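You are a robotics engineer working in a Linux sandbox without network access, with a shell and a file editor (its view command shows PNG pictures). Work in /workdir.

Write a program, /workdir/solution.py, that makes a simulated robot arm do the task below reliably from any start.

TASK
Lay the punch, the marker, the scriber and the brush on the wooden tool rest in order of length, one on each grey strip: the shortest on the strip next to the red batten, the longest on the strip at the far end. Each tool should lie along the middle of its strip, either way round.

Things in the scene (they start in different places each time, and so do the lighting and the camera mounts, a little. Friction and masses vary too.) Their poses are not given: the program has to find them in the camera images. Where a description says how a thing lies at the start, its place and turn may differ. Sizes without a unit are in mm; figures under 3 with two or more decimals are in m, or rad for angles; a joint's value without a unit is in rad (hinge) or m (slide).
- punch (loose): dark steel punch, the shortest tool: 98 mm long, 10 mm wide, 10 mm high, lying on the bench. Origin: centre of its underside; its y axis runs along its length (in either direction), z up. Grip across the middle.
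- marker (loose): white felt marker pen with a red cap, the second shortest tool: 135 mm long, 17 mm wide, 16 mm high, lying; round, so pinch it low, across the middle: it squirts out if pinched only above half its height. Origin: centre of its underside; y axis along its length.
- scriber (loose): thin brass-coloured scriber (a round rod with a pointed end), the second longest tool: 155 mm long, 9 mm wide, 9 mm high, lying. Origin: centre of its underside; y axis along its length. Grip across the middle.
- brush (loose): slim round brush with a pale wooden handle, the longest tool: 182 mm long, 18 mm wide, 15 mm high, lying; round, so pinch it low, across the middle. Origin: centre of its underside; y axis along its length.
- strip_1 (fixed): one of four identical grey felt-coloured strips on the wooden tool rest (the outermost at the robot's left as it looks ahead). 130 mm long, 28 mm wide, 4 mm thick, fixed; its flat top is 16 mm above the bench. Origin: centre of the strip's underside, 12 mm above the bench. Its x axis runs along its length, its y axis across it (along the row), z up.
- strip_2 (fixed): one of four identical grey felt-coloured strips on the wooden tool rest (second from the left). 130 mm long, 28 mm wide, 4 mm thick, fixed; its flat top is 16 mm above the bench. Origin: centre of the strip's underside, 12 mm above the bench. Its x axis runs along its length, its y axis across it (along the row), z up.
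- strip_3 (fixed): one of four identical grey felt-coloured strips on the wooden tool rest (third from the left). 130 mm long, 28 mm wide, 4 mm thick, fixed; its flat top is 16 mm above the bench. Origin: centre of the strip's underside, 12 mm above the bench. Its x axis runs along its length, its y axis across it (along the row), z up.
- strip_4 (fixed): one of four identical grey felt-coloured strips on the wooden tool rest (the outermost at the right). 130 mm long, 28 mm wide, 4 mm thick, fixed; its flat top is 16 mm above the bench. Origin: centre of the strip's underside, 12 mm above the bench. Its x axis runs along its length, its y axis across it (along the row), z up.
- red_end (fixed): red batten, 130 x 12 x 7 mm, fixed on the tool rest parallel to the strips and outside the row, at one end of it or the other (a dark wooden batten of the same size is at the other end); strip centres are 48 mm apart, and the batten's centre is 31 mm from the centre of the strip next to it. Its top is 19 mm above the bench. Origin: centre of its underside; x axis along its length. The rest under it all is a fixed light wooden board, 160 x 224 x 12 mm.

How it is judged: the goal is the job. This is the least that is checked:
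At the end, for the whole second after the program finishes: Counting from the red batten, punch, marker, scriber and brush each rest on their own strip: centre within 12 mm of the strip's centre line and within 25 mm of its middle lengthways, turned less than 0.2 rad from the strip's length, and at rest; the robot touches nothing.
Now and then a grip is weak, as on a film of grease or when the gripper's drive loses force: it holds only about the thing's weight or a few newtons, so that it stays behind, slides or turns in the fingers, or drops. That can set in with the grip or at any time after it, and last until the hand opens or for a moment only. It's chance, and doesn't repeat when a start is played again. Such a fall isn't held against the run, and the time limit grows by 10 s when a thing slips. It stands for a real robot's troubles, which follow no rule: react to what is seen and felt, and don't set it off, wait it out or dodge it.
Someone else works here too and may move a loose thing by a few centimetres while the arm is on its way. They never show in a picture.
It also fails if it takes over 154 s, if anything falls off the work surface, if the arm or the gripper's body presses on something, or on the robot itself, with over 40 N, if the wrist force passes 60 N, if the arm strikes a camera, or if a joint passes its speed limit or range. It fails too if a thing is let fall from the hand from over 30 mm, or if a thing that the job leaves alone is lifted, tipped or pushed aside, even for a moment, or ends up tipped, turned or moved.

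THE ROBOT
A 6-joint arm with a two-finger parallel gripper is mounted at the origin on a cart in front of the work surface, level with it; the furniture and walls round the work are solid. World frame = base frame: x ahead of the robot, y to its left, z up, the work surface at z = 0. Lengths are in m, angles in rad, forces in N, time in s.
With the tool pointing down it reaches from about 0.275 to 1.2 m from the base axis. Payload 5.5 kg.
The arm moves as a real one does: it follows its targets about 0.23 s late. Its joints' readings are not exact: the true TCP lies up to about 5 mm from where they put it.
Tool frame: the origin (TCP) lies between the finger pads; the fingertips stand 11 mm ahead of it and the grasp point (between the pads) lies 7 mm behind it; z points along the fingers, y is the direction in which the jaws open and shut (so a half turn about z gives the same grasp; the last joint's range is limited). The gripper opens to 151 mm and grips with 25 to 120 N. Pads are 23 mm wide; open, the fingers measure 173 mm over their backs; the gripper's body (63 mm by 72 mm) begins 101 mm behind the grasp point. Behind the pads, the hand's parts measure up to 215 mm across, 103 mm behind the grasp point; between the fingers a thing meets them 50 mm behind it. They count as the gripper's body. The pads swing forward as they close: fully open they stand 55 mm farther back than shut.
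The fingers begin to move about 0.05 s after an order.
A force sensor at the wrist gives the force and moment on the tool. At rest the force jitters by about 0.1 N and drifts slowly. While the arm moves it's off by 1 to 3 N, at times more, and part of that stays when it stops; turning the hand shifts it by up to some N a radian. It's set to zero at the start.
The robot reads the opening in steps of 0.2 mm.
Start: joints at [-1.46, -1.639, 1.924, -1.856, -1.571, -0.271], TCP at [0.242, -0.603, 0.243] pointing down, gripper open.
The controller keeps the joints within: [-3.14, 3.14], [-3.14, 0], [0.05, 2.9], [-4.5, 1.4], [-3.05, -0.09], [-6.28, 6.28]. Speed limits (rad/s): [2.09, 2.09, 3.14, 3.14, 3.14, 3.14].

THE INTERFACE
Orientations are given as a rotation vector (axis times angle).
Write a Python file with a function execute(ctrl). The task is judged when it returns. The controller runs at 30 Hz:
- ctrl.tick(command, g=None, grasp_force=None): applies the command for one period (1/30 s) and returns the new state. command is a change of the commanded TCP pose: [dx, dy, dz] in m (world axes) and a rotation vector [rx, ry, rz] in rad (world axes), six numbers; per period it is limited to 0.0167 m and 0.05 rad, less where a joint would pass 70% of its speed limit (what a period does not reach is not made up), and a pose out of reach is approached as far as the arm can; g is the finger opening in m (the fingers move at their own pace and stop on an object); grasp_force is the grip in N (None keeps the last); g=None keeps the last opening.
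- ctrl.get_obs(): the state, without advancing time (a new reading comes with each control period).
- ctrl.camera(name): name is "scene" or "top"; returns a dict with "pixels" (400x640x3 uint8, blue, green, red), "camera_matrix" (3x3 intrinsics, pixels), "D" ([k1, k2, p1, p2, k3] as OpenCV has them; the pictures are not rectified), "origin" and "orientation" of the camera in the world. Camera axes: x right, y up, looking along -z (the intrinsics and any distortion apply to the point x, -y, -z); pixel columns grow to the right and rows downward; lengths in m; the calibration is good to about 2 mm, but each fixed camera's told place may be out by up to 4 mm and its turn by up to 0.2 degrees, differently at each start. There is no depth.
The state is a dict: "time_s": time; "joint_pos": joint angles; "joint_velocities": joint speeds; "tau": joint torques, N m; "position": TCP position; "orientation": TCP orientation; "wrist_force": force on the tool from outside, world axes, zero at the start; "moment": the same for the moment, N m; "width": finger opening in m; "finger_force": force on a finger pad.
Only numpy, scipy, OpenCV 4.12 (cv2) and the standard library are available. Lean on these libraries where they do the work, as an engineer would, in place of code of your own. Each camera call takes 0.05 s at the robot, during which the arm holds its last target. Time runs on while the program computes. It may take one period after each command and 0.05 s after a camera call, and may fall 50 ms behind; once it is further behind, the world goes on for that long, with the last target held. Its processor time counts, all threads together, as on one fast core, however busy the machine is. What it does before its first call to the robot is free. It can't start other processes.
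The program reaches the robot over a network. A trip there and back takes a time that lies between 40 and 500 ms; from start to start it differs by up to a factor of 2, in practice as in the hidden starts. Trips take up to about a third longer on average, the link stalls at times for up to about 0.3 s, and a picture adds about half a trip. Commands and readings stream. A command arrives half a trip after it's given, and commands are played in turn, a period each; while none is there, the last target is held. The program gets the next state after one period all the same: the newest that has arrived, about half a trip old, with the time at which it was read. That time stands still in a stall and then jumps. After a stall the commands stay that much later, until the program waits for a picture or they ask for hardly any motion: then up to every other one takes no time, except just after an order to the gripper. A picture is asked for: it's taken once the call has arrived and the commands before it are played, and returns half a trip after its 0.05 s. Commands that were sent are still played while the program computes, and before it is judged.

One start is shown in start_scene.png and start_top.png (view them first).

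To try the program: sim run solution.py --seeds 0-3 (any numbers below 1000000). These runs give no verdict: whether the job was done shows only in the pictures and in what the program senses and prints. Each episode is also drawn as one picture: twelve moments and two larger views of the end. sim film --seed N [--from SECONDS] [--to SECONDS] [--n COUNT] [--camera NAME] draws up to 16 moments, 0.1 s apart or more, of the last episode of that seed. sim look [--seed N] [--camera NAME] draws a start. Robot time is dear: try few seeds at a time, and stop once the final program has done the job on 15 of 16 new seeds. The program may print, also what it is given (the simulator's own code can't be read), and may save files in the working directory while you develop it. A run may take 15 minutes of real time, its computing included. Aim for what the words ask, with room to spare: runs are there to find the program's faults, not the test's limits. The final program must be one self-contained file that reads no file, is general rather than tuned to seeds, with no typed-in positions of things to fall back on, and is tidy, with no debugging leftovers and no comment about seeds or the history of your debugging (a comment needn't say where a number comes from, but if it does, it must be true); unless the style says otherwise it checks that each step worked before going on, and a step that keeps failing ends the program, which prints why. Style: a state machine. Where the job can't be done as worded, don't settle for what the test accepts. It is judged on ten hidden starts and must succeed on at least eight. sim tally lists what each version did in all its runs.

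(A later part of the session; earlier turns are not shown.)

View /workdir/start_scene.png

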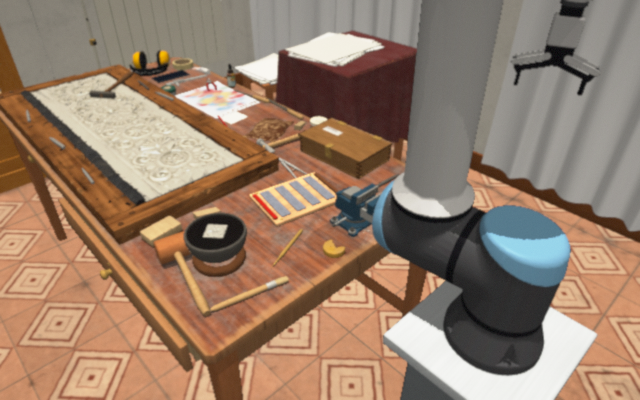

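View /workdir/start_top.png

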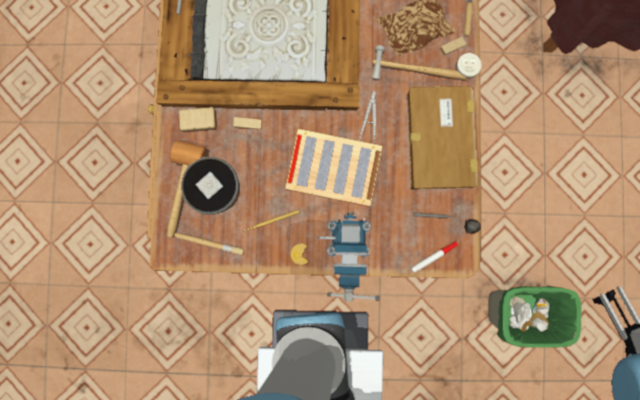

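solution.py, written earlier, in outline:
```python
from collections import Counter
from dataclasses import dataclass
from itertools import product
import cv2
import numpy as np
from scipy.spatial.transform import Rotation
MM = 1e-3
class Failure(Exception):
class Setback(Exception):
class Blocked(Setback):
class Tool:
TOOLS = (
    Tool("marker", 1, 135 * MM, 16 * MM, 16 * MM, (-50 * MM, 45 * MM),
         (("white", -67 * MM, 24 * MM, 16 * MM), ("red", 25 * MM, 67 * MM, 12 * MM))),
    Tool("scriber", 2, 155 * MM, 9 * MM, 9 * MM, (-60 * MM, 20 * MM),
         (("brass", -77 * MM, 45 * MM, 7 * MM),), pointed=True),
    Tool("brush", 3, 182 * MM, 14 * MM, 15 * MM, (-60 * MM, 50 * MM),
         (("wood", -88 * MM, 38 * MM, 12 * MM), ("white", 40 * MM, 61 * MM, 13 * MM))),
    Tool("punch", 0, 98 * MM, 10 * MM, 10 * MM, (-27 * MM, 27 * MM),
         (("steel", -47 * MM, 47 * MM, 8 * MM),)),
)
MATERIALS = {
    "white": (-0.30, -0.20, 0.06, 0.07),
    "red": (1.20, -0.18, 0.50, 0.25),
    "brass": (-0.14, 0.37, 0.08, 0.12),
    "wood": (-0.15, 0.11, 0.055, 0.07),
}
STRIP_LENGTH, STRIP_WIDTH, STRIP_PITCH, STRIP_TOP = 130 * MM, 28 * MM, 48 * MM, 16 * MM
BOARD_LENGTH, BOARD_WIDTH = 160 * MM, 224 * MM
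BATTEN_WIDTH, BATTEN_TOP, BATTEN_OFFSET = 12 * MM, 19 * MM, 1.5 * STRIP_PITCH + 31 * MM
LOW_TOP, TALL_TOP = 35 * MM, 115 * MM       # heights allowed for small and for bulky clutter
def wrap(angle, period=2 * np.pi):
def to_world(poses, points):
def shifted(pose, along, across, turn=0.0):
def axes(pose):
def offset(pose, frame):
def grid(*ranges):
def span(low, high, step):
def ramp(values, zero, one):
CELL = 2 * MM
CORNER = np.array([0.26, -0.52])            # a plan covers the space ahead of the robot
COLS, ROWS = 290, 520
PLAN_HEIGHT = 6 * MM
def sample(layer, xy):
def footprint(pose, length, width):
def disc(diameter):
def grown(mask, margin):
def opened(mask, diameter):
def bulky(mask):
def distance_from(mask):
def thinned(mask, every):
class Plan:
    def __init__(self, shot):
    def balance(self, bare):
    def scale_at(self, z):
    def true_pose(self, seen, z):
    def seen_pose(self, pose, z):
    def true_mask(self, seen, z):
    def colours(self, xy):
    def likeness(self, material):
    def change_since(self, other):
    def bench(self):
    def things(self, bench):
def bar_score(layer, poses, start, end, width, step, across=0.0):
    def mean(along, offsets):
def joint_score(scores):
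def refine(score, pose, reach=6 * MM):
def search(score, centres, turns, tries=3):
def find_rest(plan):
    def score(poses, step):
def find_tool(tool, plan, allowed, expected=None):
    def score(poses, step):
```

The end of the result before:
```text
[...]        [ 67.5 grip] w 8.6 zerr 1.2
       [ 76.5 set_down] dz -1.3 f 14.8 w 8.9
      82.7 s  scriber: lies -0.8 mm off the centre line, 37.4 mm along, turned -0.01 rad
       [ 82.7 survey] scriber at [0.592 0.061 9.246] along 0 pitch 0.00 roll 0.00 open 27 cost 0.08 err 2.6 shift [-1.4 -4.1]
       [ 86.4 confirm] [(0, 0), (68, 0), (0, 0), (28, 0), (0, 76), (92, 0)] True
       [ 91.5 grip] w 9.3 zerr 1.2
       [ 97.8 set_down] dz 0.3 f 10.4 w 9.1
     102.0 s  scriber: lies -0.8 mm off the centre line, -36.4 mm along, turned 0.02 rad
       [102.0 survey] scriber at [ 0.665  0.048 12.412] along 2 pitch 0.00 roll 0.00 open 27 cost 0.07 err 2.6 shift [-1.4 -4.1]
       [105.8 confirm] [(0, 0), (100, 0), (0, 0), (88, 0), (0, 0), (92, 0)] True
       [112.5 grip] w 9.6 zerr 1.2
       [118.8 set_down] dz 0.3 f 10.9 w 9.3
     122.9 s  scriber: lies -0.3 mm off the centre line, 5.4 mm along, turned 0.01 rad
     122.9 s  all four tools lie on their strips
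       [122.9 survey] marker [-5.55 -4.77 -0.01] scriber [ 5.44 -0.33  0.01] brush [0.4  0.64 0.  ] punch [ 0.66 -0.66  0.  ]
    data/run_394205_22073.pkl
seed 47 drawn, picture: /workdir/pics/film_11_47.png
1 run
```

```bash
cd /workdir; cat > sv.py <<'E'
import sys,pickle
from solution import *
ims=[]
for f in sys.argv[1:]:
  log,pics,ev=pickle.load(open(f,'rb'))
  tops=[p for p in pics if p[0]=='survey' and p[1]=='top']
  for (st,n,t,p),(t,poses,rest) in zip(tops,ev):
    P=Plan(p); xy=grid(np.linspace(.12,-.12,300),np.linspace(-.14,.14,350)).reshape(300,350,2); w=to_world(rest,xy.reshape(-1,2)).reshape(300,350,2)
    im=np.dstack([sample(P.pixels[...,c].copy(),w) for c in range(3)])
    for tl in TOOLS:
        if tl.name in poses:
            for a,c in ((-.5,(255,0,0)),(.5,(0,200,0))):
                o=offset(shifted(poses[tl.name],a*tl.length,0),rest); cv2.circle(im,(int((o[1]+.14)/.0008),int((.12-o[0])/.0008)),3,c,-1)
    cv2.putText(im,'%.0f'%t,(3,15),0,.5,(0,0,0)); ims.append(im)
while len(ims)%5: ims.append(ims[0]*0)
cv2.imwrite('a.png',np.vstack([np.hstack(ims[i:i+5]) for i in range(0,len(ims),5)]))
E
ls data/run*; python3 sv.py data/run_406195_21873.pkl data/run_394205_22073.pkl;  sim film --seed 72 --from 100 --to 114 --n 4
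```

View /workdir/a.png

View /workdir/pics/film_10_72.png

```text
data/run_394205_22073.pkl
data/run_406195_21873.pkl
data/run_408004_21573.pkl
data/run_408046_21222.pkl
data/run_410296_21260.pkl
picture: /workdir/pics/part_1_72.png
```

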